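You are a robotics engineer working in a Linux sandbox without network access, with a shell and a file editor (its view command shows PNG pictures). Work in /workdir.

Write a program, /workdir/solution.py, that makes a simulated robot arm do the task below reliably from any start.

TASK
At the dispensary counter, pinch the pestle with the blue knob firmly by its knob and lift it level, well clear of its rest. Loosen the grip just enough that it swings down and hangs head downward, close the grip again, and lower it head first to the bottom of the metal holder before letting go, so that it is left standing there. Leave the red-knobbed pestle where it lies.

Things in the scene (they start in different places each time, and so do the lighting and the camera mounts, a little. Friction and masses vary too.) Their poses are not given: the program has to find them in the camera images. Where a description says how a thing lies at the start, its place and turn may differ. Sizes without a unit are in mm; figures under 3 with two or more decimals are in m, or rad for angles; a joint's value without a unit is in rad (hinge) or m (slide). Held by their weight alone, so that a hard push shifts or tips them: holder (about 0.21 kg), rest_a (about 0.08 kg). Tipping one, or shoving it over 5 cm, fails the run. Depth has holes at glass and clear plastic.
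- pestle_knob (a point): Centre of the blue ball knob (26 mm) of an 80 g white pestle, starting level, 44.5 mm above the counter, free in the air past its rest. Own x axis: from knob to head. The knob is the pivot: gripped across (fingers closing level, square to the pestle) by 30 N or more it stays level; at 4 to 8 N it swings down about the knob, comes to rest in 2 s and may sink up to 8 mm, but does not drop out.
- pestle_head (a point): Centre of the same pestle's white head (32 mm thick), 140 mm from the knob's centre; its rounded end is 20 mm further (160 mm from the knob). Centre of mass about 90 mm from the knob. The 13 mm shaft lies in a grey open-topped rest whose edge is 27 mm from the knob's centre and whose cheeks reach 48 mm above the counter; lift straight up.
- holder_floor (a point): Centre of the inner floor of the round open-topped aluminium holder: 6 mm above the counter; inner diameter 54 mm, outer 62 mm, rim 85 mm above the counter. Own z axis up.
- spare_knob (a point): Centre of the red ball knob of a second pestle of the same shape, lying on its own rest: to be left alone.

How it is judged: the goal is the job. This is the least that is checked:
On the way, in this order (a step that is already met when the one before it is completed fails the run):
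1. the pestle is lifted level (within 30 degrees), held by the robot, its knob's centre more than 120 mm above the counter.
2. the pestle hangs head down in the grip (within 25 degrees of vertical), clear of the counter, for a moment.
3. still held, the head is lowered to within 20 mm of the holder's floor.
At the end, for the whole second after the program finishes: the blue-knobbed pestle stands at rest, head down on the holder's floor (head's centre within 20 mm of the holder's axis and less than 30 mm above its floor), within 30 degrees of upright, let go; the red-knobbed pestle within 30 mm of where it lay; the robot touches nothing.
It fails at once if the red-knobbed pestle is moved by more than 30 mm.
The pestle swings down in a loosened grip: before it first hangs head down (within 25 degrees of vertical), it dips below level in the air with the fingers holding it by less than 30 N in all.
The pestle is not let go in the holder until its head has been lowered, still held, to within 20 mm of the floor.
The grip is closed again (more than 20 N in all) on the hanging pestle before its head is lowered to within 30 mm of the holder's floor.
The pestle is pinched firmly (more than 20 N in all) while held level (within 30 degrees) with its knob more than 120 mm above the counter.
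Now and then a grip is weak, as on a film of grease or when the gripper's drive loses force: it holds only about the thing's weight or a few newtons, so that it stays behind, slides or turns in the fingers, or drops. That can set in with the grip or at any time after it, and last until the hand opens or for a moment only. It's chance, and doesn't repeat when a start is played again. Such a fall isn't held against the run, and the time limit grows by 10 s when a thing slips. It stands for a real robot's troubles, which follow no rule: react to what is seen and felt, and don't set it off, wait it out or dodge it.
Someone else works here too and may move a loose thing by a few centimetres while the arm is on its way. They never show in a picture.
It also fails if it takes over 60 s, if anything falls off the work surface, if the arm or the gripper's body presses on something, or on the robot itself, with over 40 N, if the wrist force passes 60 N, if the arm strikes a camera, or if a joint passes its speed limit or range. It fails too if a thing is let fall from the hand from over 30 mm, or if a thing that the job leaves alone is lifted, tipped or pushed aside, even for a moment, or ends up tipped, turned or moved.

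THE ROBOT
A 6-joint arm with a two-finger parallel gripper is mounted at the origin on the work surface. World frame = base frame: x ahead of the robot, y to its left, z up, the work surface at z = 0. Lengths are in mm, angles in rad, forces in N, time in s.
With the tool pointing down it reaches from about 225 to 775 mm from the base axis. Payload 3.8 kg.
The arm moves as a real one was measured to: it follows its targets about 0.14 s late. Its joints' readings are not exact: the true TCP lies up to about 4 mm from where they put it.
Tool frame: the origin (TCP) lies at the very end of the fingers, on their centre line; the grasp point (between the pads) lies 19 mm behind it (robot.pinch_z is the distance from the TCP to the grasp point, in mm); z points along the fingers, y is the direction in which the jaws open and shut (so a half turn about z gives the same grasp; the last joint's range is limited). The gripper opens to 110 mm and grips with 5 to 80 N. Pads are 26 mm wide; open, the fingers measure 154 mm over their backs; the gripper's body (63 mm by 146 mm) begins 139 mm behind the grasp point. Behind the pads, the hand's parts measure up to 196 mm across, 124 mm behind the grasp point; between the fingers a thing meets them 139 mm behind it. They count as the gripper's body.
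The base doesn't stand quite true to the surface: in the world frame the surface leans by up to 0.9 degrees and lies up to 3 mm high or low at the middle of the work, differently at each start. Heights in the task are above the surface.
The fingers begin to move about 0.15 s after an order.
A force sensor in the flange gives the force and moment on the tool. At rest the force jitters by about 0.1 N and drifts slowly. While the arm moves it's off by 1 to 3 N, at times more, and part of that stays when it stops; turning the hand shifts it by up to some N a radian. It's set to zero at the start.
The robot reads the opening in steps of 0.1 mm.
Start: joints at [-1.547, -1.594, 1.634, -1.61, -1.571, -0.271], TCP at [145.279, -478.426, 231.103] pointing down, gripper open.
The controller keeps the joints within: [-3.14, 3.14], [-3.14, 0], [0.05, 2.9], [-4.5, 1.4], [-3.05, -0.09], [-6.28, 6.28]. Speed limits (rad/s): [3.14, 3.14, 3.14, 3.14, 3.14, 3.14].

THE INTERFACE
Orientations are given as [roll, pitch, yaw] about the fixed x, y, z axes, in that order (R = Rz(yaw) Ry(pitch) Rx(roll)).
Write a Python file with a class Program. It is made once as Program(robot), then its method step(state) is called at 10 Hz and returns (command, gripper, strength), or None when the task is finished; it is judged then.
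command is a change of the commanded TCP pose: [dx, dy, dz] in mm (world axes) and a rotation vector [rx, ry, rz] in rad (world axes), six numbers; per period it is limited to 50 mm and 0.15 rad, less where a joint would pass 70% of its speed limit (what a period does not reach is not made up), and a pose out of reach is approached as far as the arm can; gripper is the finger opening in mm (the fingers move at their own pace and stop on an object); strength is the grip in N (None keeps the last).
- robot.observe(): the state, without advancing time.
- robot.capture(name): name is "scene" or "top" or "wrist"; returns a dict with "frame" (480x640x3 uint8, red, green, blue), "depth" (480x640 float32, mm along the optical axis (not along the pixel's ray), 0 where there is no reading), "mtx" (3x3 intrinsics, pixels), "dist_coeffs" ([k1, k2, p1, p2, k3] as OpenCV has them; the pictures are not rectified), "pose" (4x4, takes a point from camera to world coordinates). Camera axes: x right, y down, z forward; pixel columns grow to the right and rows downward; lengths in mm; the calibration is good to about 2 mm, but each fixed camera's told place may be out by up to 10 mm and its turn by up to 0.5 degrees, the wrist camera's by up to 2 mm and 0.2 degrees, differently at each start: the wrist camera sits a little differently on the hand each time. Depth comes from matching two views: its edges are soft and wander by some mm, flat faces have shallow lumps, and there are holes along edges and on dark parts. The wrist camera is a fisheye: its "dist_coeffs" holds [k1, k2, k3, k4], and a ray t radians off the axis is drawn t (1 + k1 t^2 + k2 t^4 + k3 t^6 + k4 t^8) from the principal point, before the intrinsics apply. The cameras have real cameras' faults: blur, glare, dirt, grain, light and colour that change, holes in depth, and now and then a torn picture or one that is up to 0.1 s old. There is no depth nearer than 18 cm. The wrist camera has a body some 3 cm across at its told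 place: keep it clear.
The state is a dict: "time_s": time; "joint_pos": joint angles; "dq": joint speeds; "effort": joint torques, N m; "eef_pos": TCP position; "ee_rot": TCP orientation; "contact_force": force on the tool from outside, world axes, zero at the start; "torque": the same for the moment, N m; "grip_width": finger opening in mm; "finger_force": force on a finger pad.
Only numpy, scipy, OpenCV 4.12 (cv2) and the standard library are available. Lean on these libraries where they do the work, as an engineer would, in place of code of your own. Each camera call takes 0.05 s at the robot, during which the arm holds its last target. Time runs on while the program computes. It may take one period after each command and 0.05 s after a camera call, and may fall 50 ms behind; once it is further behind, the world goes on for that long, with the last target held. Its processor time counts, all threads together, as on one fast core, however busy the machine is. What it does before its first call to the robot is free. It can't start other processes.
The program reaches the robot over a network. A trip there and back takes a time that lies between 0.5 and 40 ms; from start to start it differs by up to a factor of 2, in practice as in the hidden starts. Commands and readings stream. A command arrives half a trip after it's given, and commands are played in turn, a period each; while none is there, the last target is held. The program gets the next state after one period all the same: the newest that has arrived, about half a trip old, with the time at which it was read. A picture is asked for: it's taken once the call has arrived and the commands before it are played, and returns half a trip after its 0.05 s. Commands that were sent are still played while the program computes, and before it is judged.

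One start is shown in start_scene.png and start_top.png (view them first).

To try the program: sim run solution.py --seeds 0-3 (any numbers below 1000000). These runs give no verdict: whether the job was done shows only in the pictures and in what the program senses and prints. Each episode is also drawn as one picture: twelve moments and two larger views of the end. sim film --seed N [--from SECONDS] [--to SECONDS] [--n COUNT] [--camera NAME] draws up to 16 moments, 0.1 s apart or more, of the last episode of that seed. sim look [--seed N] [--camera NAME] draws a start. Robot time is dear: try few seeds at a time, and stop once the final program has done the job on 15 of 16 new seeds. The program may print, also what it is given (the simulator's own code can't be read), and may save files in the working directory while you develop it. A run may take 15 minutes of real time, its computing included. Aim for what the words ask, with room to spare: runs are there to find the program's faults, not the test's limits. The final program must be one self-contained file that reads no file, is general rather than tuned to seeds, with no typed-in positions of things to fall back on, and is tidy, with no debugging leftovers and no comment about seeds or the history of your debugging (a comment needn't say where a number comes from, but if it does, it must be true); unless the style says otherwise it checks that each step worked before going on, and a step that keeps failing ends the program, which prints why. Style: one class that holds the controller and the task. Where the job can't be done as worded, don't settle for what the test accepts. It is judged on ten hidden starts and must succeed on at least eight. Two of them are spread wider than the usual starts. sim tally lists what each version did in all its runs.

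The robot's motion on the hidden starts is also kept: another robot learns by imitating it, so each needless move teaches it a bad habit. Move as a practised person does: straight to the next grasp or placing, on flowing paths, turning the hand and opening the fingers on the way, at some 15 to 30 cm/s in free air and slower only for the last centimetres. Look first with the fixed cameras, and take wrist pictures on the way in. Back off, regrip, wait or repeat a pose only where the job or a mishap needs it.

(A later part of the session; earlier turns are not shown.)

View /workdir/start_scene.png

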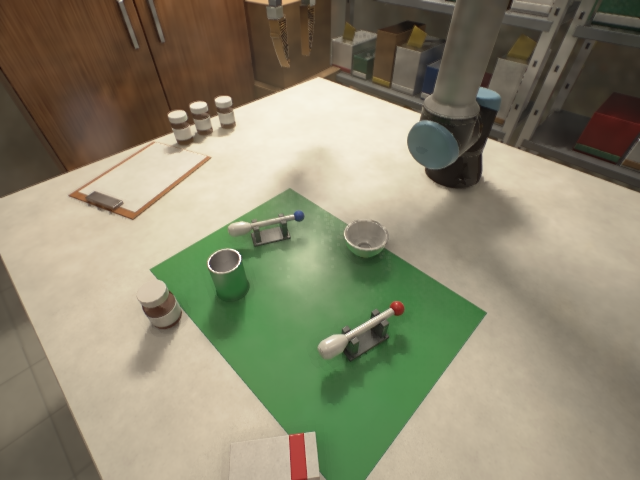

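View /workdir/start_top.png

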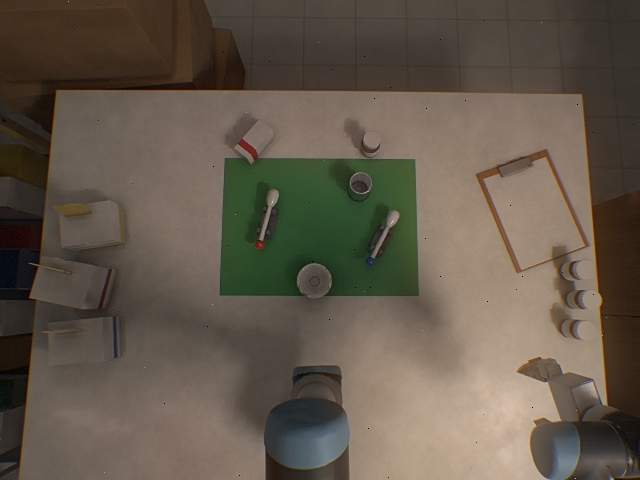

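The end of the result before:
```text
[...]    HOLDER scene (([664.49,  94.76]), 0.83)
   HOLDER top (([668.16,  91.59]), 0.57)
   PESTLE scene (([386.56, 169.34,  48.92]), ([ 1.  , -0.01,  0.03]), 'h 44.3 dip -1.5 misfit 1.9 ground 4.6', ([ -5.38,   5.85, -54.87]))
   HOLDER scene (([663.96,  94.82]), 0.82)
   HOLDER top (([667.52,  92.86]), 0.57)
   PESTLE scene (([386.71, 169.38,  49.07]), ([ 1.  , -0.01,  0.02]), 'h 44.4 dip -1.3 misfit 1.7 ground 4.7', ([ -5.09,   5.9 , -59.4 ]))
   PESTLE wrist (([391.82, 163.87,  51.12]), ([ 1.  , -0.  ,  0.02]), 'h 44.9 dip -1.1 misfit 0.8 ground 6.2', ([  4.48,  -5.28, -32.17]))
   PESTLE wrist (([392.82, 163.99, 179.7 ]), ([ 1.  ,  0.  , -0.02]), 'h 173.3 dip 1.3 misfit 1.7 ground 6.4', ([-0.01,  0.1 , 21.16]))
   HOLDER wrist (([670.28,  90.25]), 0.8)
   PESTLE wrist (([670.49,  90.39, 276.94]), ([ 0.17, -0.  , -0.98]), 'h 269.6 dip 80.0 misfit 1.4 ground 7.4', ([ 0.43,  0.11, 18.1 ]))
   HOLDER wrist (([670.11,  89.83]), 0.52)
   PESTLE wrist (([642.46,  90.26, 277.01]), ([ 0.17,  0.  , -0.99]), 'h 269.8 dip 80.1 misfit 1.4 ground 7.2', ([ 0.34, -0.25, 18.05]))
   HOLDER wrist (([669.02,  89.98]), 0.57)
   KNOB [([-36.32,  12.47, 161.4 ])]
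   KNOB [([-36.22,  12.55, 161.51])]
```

```bash
cd /workdir; sed -n '38,400p' data/r17097149.log | cut -c1-170; sed -n 20,50p data/r17046376.log | cut -c1-170
```

View /workdir/pics/film_14_7.png

```text
3.40 pick/follow                  p[391.5 162.9  70.4] cmd[  0.3   0.6 -25.9] F[-3.4  1.1  1.6] T[ 0.02  0.07 -0.04] w51.9 f0.0  0ms
3.50 pick/follow                  p[391.8 163.1  59.7] cmd[ -0.    0.3 -22.4] F[-3.1  1.4  0.5] T[ 0.02  0.06 -0.04] w51.9 f0.0  0ms
3.60 pick/follow                  p[391.7 163.4  49.1] cmd[ -0.    0.1 -16.1] F[-3.6  2.1  0. ] T[ 0.03  0.07 -0.03] w51.9 f0.0  0ms
3.70 pick/follow                  p[391.7 163.4  40.9] cmd[ 0.1  0.  -8.7] F[-3.   0.7 -0.6] T[ 0.03  0.05 -0.03] w51.9 f0.0  0ms
3.80 pick/pause                   p[391.6 163.5  35.5] cmd[ 0.1  0.  -3.3] F[-2.6  1.  -0.6] T[ 0.03  0.04 -0.03] w51.9 f0.0  0ms
3.90 pick/pause                   p[391.6 163.5  33.2] cmd[ 0.1  0.  -0.9] F[-3.1  1.6  0.6] T[ 0.04  0.06 -0.04] w51.9 f0.0  0ms
4.00 pick/pause                   p[391.7 163.5  32.4] cmd[ 0.1  0.  -0.2] F[-2.8  1.5  0.7] T[ 0.03  0.04 -0.04] w51.9 f0.0  0ms
4.10 pick/await_grip/pause        p[391.7 163.5  32.3] cmd[ 0.  0. -0.] F[-3.1  1.5  0.5] T[ 0.03  0.05 -0.05] w45.2 f0.0  0ms
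4.20 lift_level/follow            p[391.7 163.5  32.2] cmd[ 0. -0.  6.] F[-2.9  1.5  0.8] T[ 0.05  0.05 -0.04] w20.8 f49.8  0ms
4.30 lift_level/follow            p[391.6 163.5  32.7] cmd[ 0.1  0.  13.5] F[-3.3  1.5 -0.3] T[ 0.03  0.02 -0.04] w20.8 f49.8  0ms
4.40 lift_level/pause             p[391.6 163.4  36.6] cmd[0.1 0.  9.6] F[-2.5  1.  -1.2] T[ 0.04 -0.01 -0.05] w21.1 f11.5  0ms
4.50 lift_level/pause             p[391.9 163.5  42.6] cmd[-0.1 -0.   3.6] F[-3.   1.6  0. ] T[ 0.03 -0.04 -0.05] w22.9 f4.7  0ms
   PESTLE wrist (array([392.11, 163.63,  64.21]), array([ 0.99, -0.  , -0.11]), 'h 58.0 dip 6.1 misfit 0.8 ground 6.2', array([ 0.25,  0.13, 18.88]))
4.60 lift_level/follow            p[391.9 163.5  45.3] cmd[-0.1 -0.  -5.1] F[-3.1  1.5 -0.7] T[ 0.05  0.08 -0.04] w17.6 f49.9  50ms
4.76 lift_level/follow            p[391.8 163.5  45.6] cmd[ -0.1  -0.  -11. ] F[-3.4  1.2 -0. ] T[ 0.04  0.1  -0.05] w17.6 f49.9  0ms
4.86 lift_level/follow            p[391.8 163.5  41.9] cmd[-0.1 -0.  -9.7] F[-3.5  1.6  0.5] T[ 0.04  0.07 -0.04] w17.6 f49.9  0ms
4.96 lift_level/release/pause     p[391.8 163.5  37.1] cmd[-0.1 -0.  -4.9] F[-3.5  1.3  2. ] T[ 0.04  0.07 -0.04] w17.6 f49.9  0ms
5.06 lift_level/release/pause     p[391.8 163.5  33.9] cmd[-0.  -0.  -1.7] F[-4.   1.2  1.9] T[ 0.05  0.08 -0.04] w17.6 f50.0  0ms
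5.16 lift_level/release/pause     p[391.7 163.5  32.7] cmd[-0.  -0.  -0.5] F[-3.1  1.5  0.2] T[ 0.04  0.06 -0.04] w24.5 f0.4  0ms
5.26 make_ready/pause             p[391.7 163.5  32.3] cmd[ 0.   0.  -0.1] F[-3.2  1.4  0.8] T[ 0.02  0.07 -0.04] w47.7 f0.0  0ms
5.36 make_ready/pause             p[391.7 163.5  32.2] cmd[ 0. -0. -0.] F[-3.5  1.5  0.5] T[ 0.03  0.06 -0.04] w51.5 f0.0  0ms
5.46 make_ready/follow            p[391.7 163.5  32.2] cmd[0. 0. 6.] F[-3.   1.2  0.7] T[ 0.03  0.05 -0.03] w51.9 f0.0  0ms
5.56 make_ready/follow            p[391.6 163.5  32.7] cmd[ 0.1  0.  17.5] F[-3.5  1.5 -0.6] T[ 0.03  0.05 -0.04] w51.9 f0.0  0ms
5.66 make_ready/follow            p[391.5 163.4  36.9] cmd[ 0.2  0.  30.6] F[-2.9  1.1 -1.5] T[ 0.01  0.05 -0.03] w51.9 f0.0  0ms
5.76 make_ready/follow            p[391.6 163.4  46.5] cmd[ 0.1  0.  35.3] F[-3.3  1.6 -1.4] T[ 0.05  0.05 -0.05] w51.9 f0.0  0ms
5.86 make_ready/follow            p[391.9 163.5  60.9] cmd[-0.1 -0.  32.3] F[-3.4  1.7  0.9] T[ 0.04  0.04 -0.04] w51.9 f0.0  0ms
5.96 make_ready/follow            p[392.  163.5  75.4] cmd[-0.3 -0.  26. ] F[-3.6  1.1 -0.2] T[ 0.05  0.05 -0.04] w51.9 f0.0  0ms
6.06 make_ready/follow            p[392.  163.5  87.8] cmd[-0.3 -0.  19. ] F[-3.4  1.9 -0.8] T[ 0.06  0.04 -0.06] w51.9 f0.0  0ms
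6.16 make_ready/follow            p[392.  163.5  97.3] cmd[-0.3 -0.  11.5] F[-2.6  1.4  0.2] T[ 0.05  0.03 -0.05] w51.9 f0.0  0ms
   HOLDER scene (array([664.49,  94.76]), 0.83)
   HOLDER top (array([668.16,  91.59]), 0.57)
   PESTLE scene (array([386.56, 169.34,  48.92]), array([ 1.  , -0.01,  0.03]), 'h 44.3 dip -1.5 misfit 1.9 ground 4.6', array([ -5.38,   5.85, -54.87]))
6.26 survey/pause                 p[391.9 163.5 103.8] cmd[-0.2 -0.   5. ] F[-2.8  1.8  0.6] T[ 0.04  0.04 -0.03] w51.9 f0.0  137ms
   HOLDER scene (array([663.96,  94.82]), 0.82)
   HOLDER top (array([667.52,  92.86]), 0.57)
   PESTLE scene (array([386.71, 169.38,  49.07]), array([ 1.  , -0.01,  0.02]), 'h 44.4 dip -1.3 misfit 1.7 ground 4.7', array([ -5.09,   5.9 , -59.4 ]))
6.47 pick/approach/follow         p[391.8 163.5 108.5] cmd[-3.4  4.  -2.2] F[-3.   1.2  0.3] T[ 0.03  0.05 -0.05] w51.9 f0.0  131ms
6.70 pick/approach/follow         p[391.5 163.8 108.5] cmd[ -4.8   5.5 -13.8] F[-2.6  0.8  0.4] T[-0.03 -0.03 -0.04] w51.9 f0.0  0ms
6.80 pick/approach/follow         p[389.7 166.1 106.2] cmd[ -3.    3.2 -29.4] F[-3.1  0.7  1.5] T[ 0.04  0.05 -0.03] w51.9 f0.0  0ms
6.90 pick/approach/follow         p[388.1 168.3  97.7] cmd[ -1.4   1.1 -36.3] F[-3.4  1.7  1.5] T[ 0.08  0.09 -0.05] w51.9 f0.0  0ms
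   PESTLE wrist (array([391.82, 163.87,  51.12]), array([ 1.  , -0.  ,  0.02]), 'h 44.9 dip -1.1 misfit 0.8 ground 6.2', array([  4.48,  -5.28, -32.17]))
7.00 pick/follow                  p[387.3 169.2  83.3] cmd[  1.9  -2.5 -33.3] F[-3.1  1.5  0.3] T[ 0.06  0.07 -0.04] w51.9 f0.0  52ms
7.17 pick/follow                  p[387.  169.1  63.4] cmd[  4.6  -4.9 -21.9] F[-3.5  1.8  0.8] T[ 0.09  0.1  -0.05] w51.9 f0.0  0ms
7.27 pick/follow                  p[388.7 167.5  54.3] cmd[  3.2  -3.6 -18.9] F[-2.9  1.5  0.8] T[ 0.05  0.07 -0.04] w51.9 f0.0  0ms
7.37 pick/follow                  p[390.5 165.3  45.4] cmd[  1.3  -1.5 -13.1] F[-3.2  1.9  0.2] T[-0.01  0.04 -0.04] w51.9 f0.0  0ms
7.47 pick/follow                  p[391.4 164.3  38.5] cmd[ 0.4 -0.4 -6.3] F[-2.7  1.  -0.1] T[ 0.01  0.04 -0.04] w51.9 f0.0  0ms
7.57 pick/pause                   p[391.7 163.9  34.3] cmd[ 0.1 -0.1 -2.1] F[-3.   1.   0.5] T[ 0.01  0.06 -0.03] w51.9 f0.0  0ms
7.67 pick/pause                   p[391.7 163.9  32.7] cmd[ 0.1 -0.  -0.5] F[-2.7  1.7  0.7] T[ 0.03  0.05 -0.04] w51.9 f0.0  0ms
7.77 pick/pause                   p[391.8 163.9  32.3] cmd[ 0.   0.  -0.1] F[-2.9  1.6  0.8] T[ 0.03  0.04 -0.03] w51.9 f0.0  0ms
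7.87 pick/await_grip/pause        p[391.8 163.9  32.2] cmd[ 0. -0. -0.] F[-2.9  1.7  0.8] T[ 0.04  0.06 -0.04] w45.2 f0.0  0ms
7.97 lift_level/follow            p[391.8 163.9  32.2] cmd[ 0. -0.  6.] F[-2.8  1.9  1. ] T[ 0.04  0.05 -0.05] w17.8 f50.0  0ms
8.07 lift_level/follow            p[391.7 163.9  32.7] cmd[ 0.1  0.  13.5] F[-2.6  1.5 -0.7] T[ 0.04  0.03 -0.03] w17.6 f49.9  0ms
8.17 lift_level/follow            p[391.6 163.8  36.5] cmd[ 0.2  0.  17.7] F[-3.6  1.2 -2.3] T[ 0.02  0.12 -0.04] w17.6 f49.9  0ms
8.27 lift_level/follow            p[391.7 163.9  43.2] cmd[ 0.1  0.  25. ] F[-2.8  1.  -1.2] T[ 0.05  0.1  -0.04] w17.6 f49.9  0ms
8.37 lift_level/follow            p[391.7 163.9  51.4] cmd[ 0.1  0.  36.8] F[-2.2  1.1 -3.4] T[ 0.04  0.11 -0.04] w17.6 f49.9  0ms
8.47 lift_level/follow            p[391.7 163.9  63.5] cmd[ 0.1  0.  50.7] F[-2.6  1.9 -2.3] T[ 0.04  0.12 -0.04] w17.6 f49.9  0ms
8.57 lift_level/follow            p[391.9 163.9  81.1] cmd[-0.1 -0.  61.1] F[-3.3  1.7 -2.3] T[ 0.04  0.13 -0.05] w17.6 f49.9  1ms
8.67 lift_level/follow            p[392.2 163.9 104.3] cmd[-0.4 -0.  65.9] F[-2.7  1.5 -1.4] T[ 0.04  0.12 -0.05] w17.6 f49.9  1ms
8.77 lift_level/follow            p[392.5 163.9 130.9] cmd[ 1.9 -0.7 67.2] F[-3.  -0.2 -1.2] T[ 0.03  0.1  -0.03] w17.6 f49.9  0ms
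   PESTLE wrist (array([392.82, 163.99, 179.7 ]), array([ 1.  ,  0.  , -0.02]), 'h 173.3 dip 1.3 misfit 1.7 ground 6.4', array([-0.01,  0.1 , 21.16]))
8.87 lift_level/follow            p[392.8 163.9 158.5] cmd[ 7.3 -2.1 58.6] F[-2.8  1.5 -1.7] T[ 0.06  0.17 -0.04] w17.6 f49.9  51ms
9.03 lift_level/follow            p[395.1 163.3 193.5] cmd[15.1 -4.1 40.6] F[-3.5  1.8 -1.9] T[ 0.07  0.24 -0.03] w17.6 f49.9  0ms
9.12 lift_level/follow            p[399.  162.2 209.9] cmd[25.9 -6.7 37.2] F[-3.3  0.8 -2.4] T[ 0.06  0.24 -0.03] w17.6 f49.9  0ms
9.22 lift_level/follow            p[407.4 160.1 226.8] cmd[35.2 -9.1 28.2] F[-3.6  2.  -1.2] T[ 0.08  0.23 -0.03] w17.6 f49.9  0ms
9.32 lift_level/follow            p[420.1 156.9 240.9] cmd[ 41.6 -10.7  17.5] F[-3.   1.6 -0.5] T[ 0.06  0.21 -0.03] w17.6 f49.9  1ms
9.43 swing_down/follow            p[436.2 152.9 250.8] cmd[ 39.  -10.1   8.2] F[-4.   1.5 -0.6] T[ 0.05  0.18 -0.04] w17.6 f49.9  0ms
9.53 swing_down/follow            p[453.7 148.4 256.3] cmd[34.9 -9.   2.7] F[-3.3  1.   0.2] T[ 0.   -0.03 -0.04] w22.6 f6.0  0ms
9.62 swing_down/follow            p[469.  144.5 258.3] cmd[33.2 -8.5  0.7] F[-3.7  1.7 -0.5] T[ 0.02 -0.   -0.04] w22.6 f6.0  0ms
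9.72 swing_down/follow            p[482.9 140.9 258.9] cmd[32.8 -8.4  0.2] F[-3.8  1.4 -1.1] T[ 0.04  0.13 -0.05] w22.6 f6.0  0ms
9.82 swing_down/follow            p[496.5 137.5 259. ] cmd[32.7 -8.3  0. ] F[-3.9  1.1 -0.6] T[ 0.04  0.22 -0.04] w22.6 f6.0  1ms
9.93 swing_down/follow            p[510.  134.1 259. ] cmd[32.7 -8.3 -0. ] F[-3.1  0.7 -0.9] T[ 0.04  0.08 -0.04] w22.6 f6.0  0ms
10.03 swing_down/follow            p[523.7 130.6 259.1] cmd[32.6 -8.3 -0.1] F[-3.3  2.3 -0.9] T[ 0.04 -0.04 -0.05] w22.6 f6.0  0ms
10.12 swing_down/follow            p[537.1 127.2 259.1] cmd[32.6 -8.3 -0.1] F[-3.1  2.3 -0.8] T[ 0.04  0.11 -0.04] w22.6 f6.0  0ms
   HOLDER wrist (array([670.28,  90.25]), 0.8)
10.22 swing_down/follow            p[550.6 123.8 259.1] cmd[32.6 -8.5 -0.1] F[-3.6  2.7 -1.6] T[ 0.05  0.1  -0.04] w22.6 f6.0  34ms
10.38 swing_down/follow            p[567.9 119.4 258.9] cmd[28.8 -7.8  0.1] F[-4.7  1.3 -0.6] T[ 0.07  0.11 -0.05] w22.6 f6.0  0ms
10.48 swing_down/follow            p[578.6 116.6 259.1] cmd[31.4 -9.  -0.1] F[-3.9  1.3 -0.6] T[ 0.07  0.18 -0.05] w22.6 f6.0  0ms
10.58 swing_down/follow            p[591.3 113.1 259.1] cmd[32.  -9.5 -0.1] F[-3.5  1.8 -0.1] T[ 0.05  0.08 -0.05] w22.6 f6.0  0ms
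10.68 swing_down/follow            p[604.6 109.2 259.1] cmd[32.1 -9.6 -0.1] F[-4.4  1.6 -0.1] T[ 0.04  0.01 -0.04] w22.6 f6.0  0ms
10.78 swing_down/follow            p[617.9 105.3 259.1] cmd[31.4 -9.3 -0.1] F[-4.1  1.2 -0.5] T[ 0.03  0.09 -0.05] w22.6 f6.0  0ms
10.88 swing_down/follow            p[631.1 101.3 259.1] cmd[27.8 -8.1 -0.1] F[-3.9  2.  -0.2] T[ 0.04  0.08 -0.04] w22.6 f6.0  0ms
10.98 swing_down/follow            p[643.7  97.6 259. ] cmd[22.  -6.2 -0. ] F[-2.4  1.8 -0.9] T[ 0.01 -0.04 -0.05] w22.6 f6.0  0ms
11.08 swing_down/follow            p[654.3  94.6 258.9] cmd[15.3 -4.1  0.1] F[-2.8  1.5 -1.4] T[ 0.01 -0.03 -0.04] w22.6 f6.0  0ms
11.18 swing_down/follow            p[662.2  92.4 258.8] cmd[ 8.1 -2.1  0.2] F[-3.5  1.3 -0.6] T[ 0.01 -0.   -0.05] w22.6 f6.0  0ms
11.28 swing_down/pause             p[667.2  91.  258.9] cmd[ 3.1 -0.8  0.1] F[-2.7  1.  -0.9] T[ 0.   -0.05 -0.04] w22.6 f6.0  0ms
11.38 lower_into_holder/await_grip/pause p[669.4  90.4 258.8] cmd[ 0.9 -0.2  0.2] F[-2.6  0.8 -1.1] T[ 0.01 -0.02 -0.04] w22.6 f6.0  0ms
   PESTLE wrist (array([670.49,  90.39, 276.94]), array([ 0.17, -0.  , -0.98]), 'h 269.6 dip 80.0 misfit 1.4 ground 7.4', array([ 0.43,  0.11, 18.1 ]))
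   HOLDER wrist (array([670.11,  89.83]), 0.52)
11.48 lower_into_holder/follow     p[670.1  90.3 258.8] cmd[-5.8  0.   0.2] F[-2.8  0.9 -0.7] T[ 0.02  0.02 -0.03] w19.8 f25.0  57ms
11.64 lower_into_holder/follow     p[669.7  90.2 258.8] cmd[-15.5   0.1   0.2] F[-1.9  1.3 -0.2] T[ 0.02 -0.08 -0.03] w19.8 f25.0  0ms
11.74 lower_into_holder/follow     p[665.6  90.2 258.8] cmd[-18.6   0.2   0.2] F[-2.3  0.7 -0.6] T[ 0.02 -0.09 -0.03] w19.8 f25.0  1ms
11.84 lower_into_holder/follow     p[657.9  90.3 258.8] cmd[-15.    0.2   0.2] F[-2.6  1.  -0.9] T[ 0.04  0.06 -0.03] w19.8 f25.0  0ms
11.94 lower_into_holder/follow     p[650.4  90.4 259. ] cmd[-8.3  0.1  0. ] F[-2.7  1.3 -0.7] T[ 0.02  0.12 -0.04] w19.8 f25.0  0ms
12.04 lower_into_holder/pause      p[645.3  90.5 259.1] cmd[-3.2 -0.  -0. ] F[-2.8  1.8 -1.3] T[ 0.04  0.12 -0.03] w19.8 f25.0  0ms
12.14 lower_into_holder/pause      p[643.   90.5 259.1] cmd[-0.9 -0.  -0.1] F[-2.8  1.6 -0.8] T[ 0.03  0.09 -0.04] w19.8 f25.0  0ms
12.24 lower_into_holder/pause      p[642.3  90.5 259. ] cmd[-0.2 -0.   0. ] F[-2.2  1.3 -0.8] T[ 0.02  0.05 -0.04] w19.8 f25.0  0ms
   PESTLE wrist (array([642.46,  90.26, 277.01]), array([ 0.17,  0.  , -0.99]), 'h 269.8 dip 80.1 misfit 1.4 ground 7.2', array([ 0.34, -0.25, 18.05]))
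   HOLDER wrist (array([669.02,  89.98]), 0.57)
12.34 lower_into_holder/follow     p[642.1  90.5 259. ] cmd[-0.3 -0.2 -5.9] F[-2.1  1.4 -0.9] T[ 0.04  0.05 -0.03] w19.8 f25.0  73ms
12.50 lower_into_holder/follow     p[642.1  90.5 258.5] cmd[ -0.4  -0.3 -17.4] F[-3.   1.3  0.4] T[ 0.04  0.05 -0.04] w19.8 f25.0  0ms
12.60 lower_into_holder/follow     p[642.1  90.3 254.3] cmd[ -0.3  -0.1 -29.2] F[-2.3  1.2  0. ] T[ 0.03  0.05 -0.04] w19.8 f25.0  0ms
12.70 lower_into_holder/follow     p[642.1  90.2 244.8] cmd[ -0.3  -0.  -35.7] F[-3.6  1.   0.9] T[ 0.02  0.06 -0.03] w19.8 f25.0  1ms
12.80 lower_into_holder/follow     p[642.   90.2 230.9] cmd[ -0.3   0.  -37.9] F[-2.9  0.9 -0.1] T[ 0.03  0.06 -0.03] w19.8 f25.0  0ms
12.90 lower_into_holder/follow     p[642.   90.2 215.4] cmd[ -0.2   0.  -36.1] F[-3.6  1.9  0.4] T[ 0.02  0.08 -0.04] w19.8 f25.0  0ms
13.00 lower_into_holder/follow     p[641.9  90.2 199.7] cmd[ -0.2   0.  -31. ] F[-2.4  1.4 -0.6] T[ 0.03  0.04 -0.04] w19.8 f25.0  0ms
13.10 lower_into_holder/follow     p[641.8  90.2 185.4] cmd[ -0.1  -0.  -24.4] F[-3.   1.1 -0.5] T[ 0.02  0.06 -0.04] w19.8 f25.0  0ms
13.20 lower_into_holder/follow     p[641.8  90.2 173.6] cmd[  0.   -0.  -17.3] F[-3.   1.  -1.3] T[ 0.03  0.04 -0.04] w19.8 f25.0  0ms
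13.30 lower_into_holder/follow     p[641.7  90.2 164.7] cmd[ 0.1 -0.  -9.7] F[-2.4  1.2 -0.6] T[ 0.02  0.04 -0.04] w19.8 f25.0  0ms
13.40 lower_into_holder/touch_down/follow p[641.6  90.2 158.8] cmd[ 0.1 -0.  -5. ] F[-3.4  1.  -0.9] T[ 0.03  0.03 -0.04] w19.8 f25.0  0ms
13.50 lower_into_holder/touch_down/follow p[641.7  90.2 155.9] cmd[ 0.1 -0.  -3.4] F[-2.7  1.5 -0.1] T[ 0.02  0.04 -0.04] w19.8 f25.0  0ms
13.60 lower_into_holder/touch_down/follow p[641.7  90.2 154.3] cmd[ 0.1 -0.  -2.9] F[-2.8  1.1 -0.3] T[ 0.03  0.03 -0.04] w19.8 f25.0  0ms
13.70 lower_into_holder/touch_down p[641.8  90.2 153.2] cmd[-0. -0.  0.] F[-3.7  1.5  4.8] T[ 0.07  0.27 -0.04] w19.8 f25.0  0ms
13.80 let_go/release/pause         p[642.1  90.2 152.9] cmd[-0.3 -0.   0.3] F[-4.2  1.6  8.8] T[ 0.09  0.42 -0.03] w19.8 f25.1  0ms
13.90 let_go/release/pause         p[642.   90.2 153.2] cmd[-0.2 -0.  -0. ] F[-3.9  1.3  3.3] T[ 0.07  0.23 -0.04] w19.8 f25.0  0ms
14.00 let_go/release/pause         p[641.9  90.2 153.3] cmd[-0.1  0.  -0.2] F[-3.1  1.4  0.4] T[ 0.03  0.05 -0.04] w26.7 f0.0  0ms
14.10 let_go/follow                p[641.8  90.2 153.2] cmd[-0. -0.  6.] F[-2.6  1.2 -0.2] T[ 0.04  0.05 -0.04] w48.3 f0.0  1ms
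14.20 let_go/follow                p[641.7  90.2 153.6] cmd[ 0.1 -0.  17.5] F[-3.2  1.1 -0.5] T[ 0.03  0.05 -0.04] w51.6 f0.0  0ms
14.30 let_go/follow                p[641.6  90.2 157.8] cmd[ 0.2 -0.  29.6] F[-3.4  1.1 -1.5] T[ 0.03  0.06 -0.04] w51.9 f0.0  1ms
14.40 let_go/follow                p[641.7  90.2 167.3] cmd[ 0.1 -0.  33.3] F[-2.2  1.7 -1. ] T[ 0.04  0.04 -0.04] w51.9 f0.0  0ms
14.50 let_go/follow                p[641.9  90.2 181.1] cmd[-0.1  0.  29.8] F[-3.2  0.6 -0.9] T[ 0.03  0.04 -0.02] w51.9 f0.0  0ms
14.60 let_go/follow                p[642.   90.2 194.7] cmd[-0.2  0.  23.3] F[-3.3  2.1 -0.6] T[ 0.06  0.04 -0.05] w51.9 f0.0  0ms
14.70 let_go/follow                p[642.   90.2 206. ] cmd[-0.2  0.  16.3] F[-3.1  1.5  0.2] T[ 0.03  0.04 -0.05] w51.9 f0.0  0ms
14.80 let_go/follow                p[641.9  90.2 214.5] cmd[-0.2  0.   8.7] F[-3.1  1.5  0.6] T[ 0.02  0.05 -0.04] w51.9 f0.0  0ms
14.90 let_go/pause                 p[641.9  90.2 219.9] cmd[-0.1  0.   3.3] F[-2.7  1.6  0.5] T[ 0.04  0.03 -0.03] w51.9 f0.0  0ms
15.00 let_go/pause                 p[641.9  90.2 222.3] cmd[-0.1 -0.   0.9] F[-3.1  1.4 -0.5] T[ 0.04  0.04 -0.04] w51.9 f0.0  0ms
   KNOB [array([-36.32,  12.47, 161.4 ])]
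15.10 let_go/pause                 p[641.8  90.2 223. ] cmd[-0.   0.   0.2] F[-3.   1.5 -0.5] T[ 0.04  0.04 -0.04] w51.9 f0.0  46ms
15.26 let_go/pause                 p[641.8  90.2 223.1] cmd[-0. -0.  0.] F[-3.   1.3 -0.5] T[ 0.05  0.04 -0.04] w51.9 f0.0  0ms
   KNOB [array([-36.22,  12.55, 161.51])]
15.36                              p[641.8  90.2 223.2] cmd[-0. -0.  0.] F[-2.8  1.4 -0.8] T[ 0.02  0.03 -0.04] w51.9 f0.0  37ms
   PESTLE wrist (array([497.51, -95.39,  44.21]), array([ 0.93, -0.37,  0.01]), 'h 45.0 dip -0.3 misfit 0.9 ground -0.8', array([ 113.34,  121.3 , -157.72]))
1.71 pick/approach/follow         p[ 384.2 -216.7  201.9] cmd[ 43.4  48.7 -18. ] F[ 0.4  0.5 -0.9] T[-0.01 -0.01  0.02] w51.9 f0.0  117ms
1.87 pick/approach/follow         p[ 407.2 -190.8  193.1] cmd[ 38.5  41.9 -18.8] F[-0.6 -0.6  0.3] T[-0.13  0.13  0.01] w51.9 f0.0  0ms
1.97 pick/approach/follow         p[ 421.8 -175.3  186.7] cmd[ 41.4  44.7 -24.4] F[-0.3  1.   0.8] T[-0.07  0.05  0.01] w51.9 f0.0  0ms
2.07 pick/approach/follow         p[ 438.9 -157.3  177.9] cmd[ 40.2  43.1 -31.6] F[ 0.5  0.3 -0.2] T[-0.   -0.    0.01] w51.9 f0.0  1ms
   PESTLE wrist (array([501.41, -95.84,  42.33]), array([ 0.93, -0.38,  0.03]), 'h 42.5 dip -1.8 misfit 1.3 ground -0.2', array([  45.11,   43.3 , -124.44]))
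2.17 pick/approach/follow         p[ 456.3 -139.1  166.8] cmd[ 35.6  36.5 -40.6] F[-0.3  1.2  1. ] T[ 0.04 -0.04  0.  ] w51.9 f0.0  68ms
2.33 pick/approach/follow         p[ 476.8 -117.4  147.9] cmd[ 22.8  20.4 -43.3] F[-0.5  1.1  1.4] T[-0.01  0.03  0.01] w51.9 f0.0  0ms
2.42 pick/approach/follow         p[ 487.4 -107.8  132.9] cmd[ 14.   12.  -48.7] F[-0.4  2.8  1.3] T[ 0.07 -0.07  0.03] w51.9 f0.0  0ms
2.52 pick/approach/follow         p[ 495.9 -100.7  113.1] cmd[  5.5   4.8 -46.6] F[0.4 1.8 0.9] T[ 0.11 -0.16  0.02] w51.9 f0.0  0ms
   PESTLE wrist (array([ 495.04, -103.97,   44.62]), array([ 0.95, -0.3 ,  0.01]), 'h 44.6 dip -0.8 misfit 0.8 ground 0.0', array([ -4.91,  -6.66, -48.16]))
2.62 pick/approach/pause          p[499.9 -97.3  92.8] cmd[  1.5   1.5 -26.3] F[0.6 1.2 0.3] T[ 0.06 -0.08  0.01] w51.9 f0.0  41ms
2.78 pick/approach/pause          p[500.9 -95.8  70.4] cmd[ 0.5 -0.  -3.9] F[ 0.1  1.7 -1.6] T[-0.   -0.01  0.01] w51.9 f0.0  0ms
2.88 pick/approach/follow         p[501.2 -95.8  67.4] cmd[ 0.1 -0.1  5.1] F[-0.3  1.9 -0.3] T[-0.01 -0.02  0.02] w51.9 f0.0  2ms
2.98 pick/approach/follow         p[501.2 -95.8  67.2] cmd[-0.6 -1.1 17.3] F[-0.1  1.3 -0.9] T[-0.01 -0.02  0.01] w51.9 f0.0  0ms
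3.08 pick/approach/follow         p[501.1 -95.9  71.2] cmd[-5.7 -7.6 23. ] F[ 0.5  1.5 -1.2] T[-0.   -0.01 -0.  ] w51.9 f0.0  0ms
3.18 pick/approach/follow         p[500.4 -97.1  80.2] cmd[-5.3 -6.9 -4.7] F[ 1.   1.9 -0.1] T[ 0.1  -0.11  0.  ] w51.9 f0.0  0ms
3.28 pick/approach/follow         p[ 498.  -101.2   87.8] cmd[ -2.9  -2.7 -28.2] F[0.4 1.3 2.7] T[-0.12  0.02  0.01] w51.9 f0.0  0ms
   PESTLE wrist (array([ 495.62, -104.95,   44.81]), array([ 0.96, -0.29,  0.01]), 'h 44.8 dip -0.7 misfit 0.8 ground -0.0', array([ -0.66,  -1.53, -35.24]))
3.38 pick/follow                  p[ 496.3 -103.4   80. ] cmd[ -0.9  -1.1 -33.2] F[-0.1  1.2  1.4] T[-0.04  0.03 -0.  ] w51.9 f0.0  57ms
3.55 pick/follow                  p[ 495.1 -104.    61.4] cmd[  0.5  -1.  -24.4] F[0.3 1.8 1.2] T[ 0.01 -0.01  0.02] w51.9 f0.0  0ms
3.65 pick/follow                  p[ 495.4 -104.4   51.5] cmd[  0.2  -0.6 -21.3] F[-0.1  1.1  0. ] T[-0.01 -0.02  0.02] w51.9 f0.0  0ms
3.75 pick/follow                  p[ 495.5 -104.7   41.5] cmd[  0.1  -0.2 -15. ] F[-0.7  1.8  0.8] T[-0.01 -0.02  0.01] w51.9 f0.0  0ms
3.85 pick/follow                  p[ 495.5 -104.9   33.7] cmd[ 0.1 -0.1 -7.7] F[-0.1  1.8  0.9] T[-0.01 -0.02  0.01] w51.9 f0.0  0ms
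3.95 pick/pause                   p[ 495.6 -104.9   28.8] cmd[ 0.1 -0.  -2.9] F[0.2 1.7 0.3] T[-0.01 -0.03  0.  ] w51.9 f0.0  0ms
4.05 pick/pause                   p[ 495.5 -104.9   26.6] cmd[ 0.1 -0.  -0.7] F[0.6 1.  0.2] T[-0.   -0.01  0.  ] w51.9 f0.0  0ms
4.15 pick/pause                   p[ 495.6 -104.9   26.1] cmd[ 0.  -0.  -0.2] F[0.2 1.5 0.6] T[-0.   -0.02 -0.  ] w51.9 f0.0  0ms
4.25 pick/await_grip/pause        p[ 495.6 -105.    25.9] cmd[ 0. -0. -0.] F[0.1 1.4 0.5] T[ 0.   -0.01  0.  ] w45.2 f0.0  0ms
4.35 lift_level/follow            p[ 495.6 -104.9   25.9] cmd[ 0. -0.  6.] F[0.3 1.4 0.8] T[ 0.   -0.03  0.01] w20.8 f50.1  1ms
4.45 lift_level/follow            p[ 495.5 -104.9   26.4] cmd[ 0.1 -0.  13.5] F[ 0.5  1.9 -0.1] T[-0.02 -0.05  0.  ] w20.8 f50.1  0ms
4.55 lift_level/follow            p[ 495.4 -104.9   30.2] cmd[ 0.2 -0.1 17.7] F[ 0.2  1.7 -1.5] T[0.   0.07 0.01] w20.8 f50.1  0ms
```

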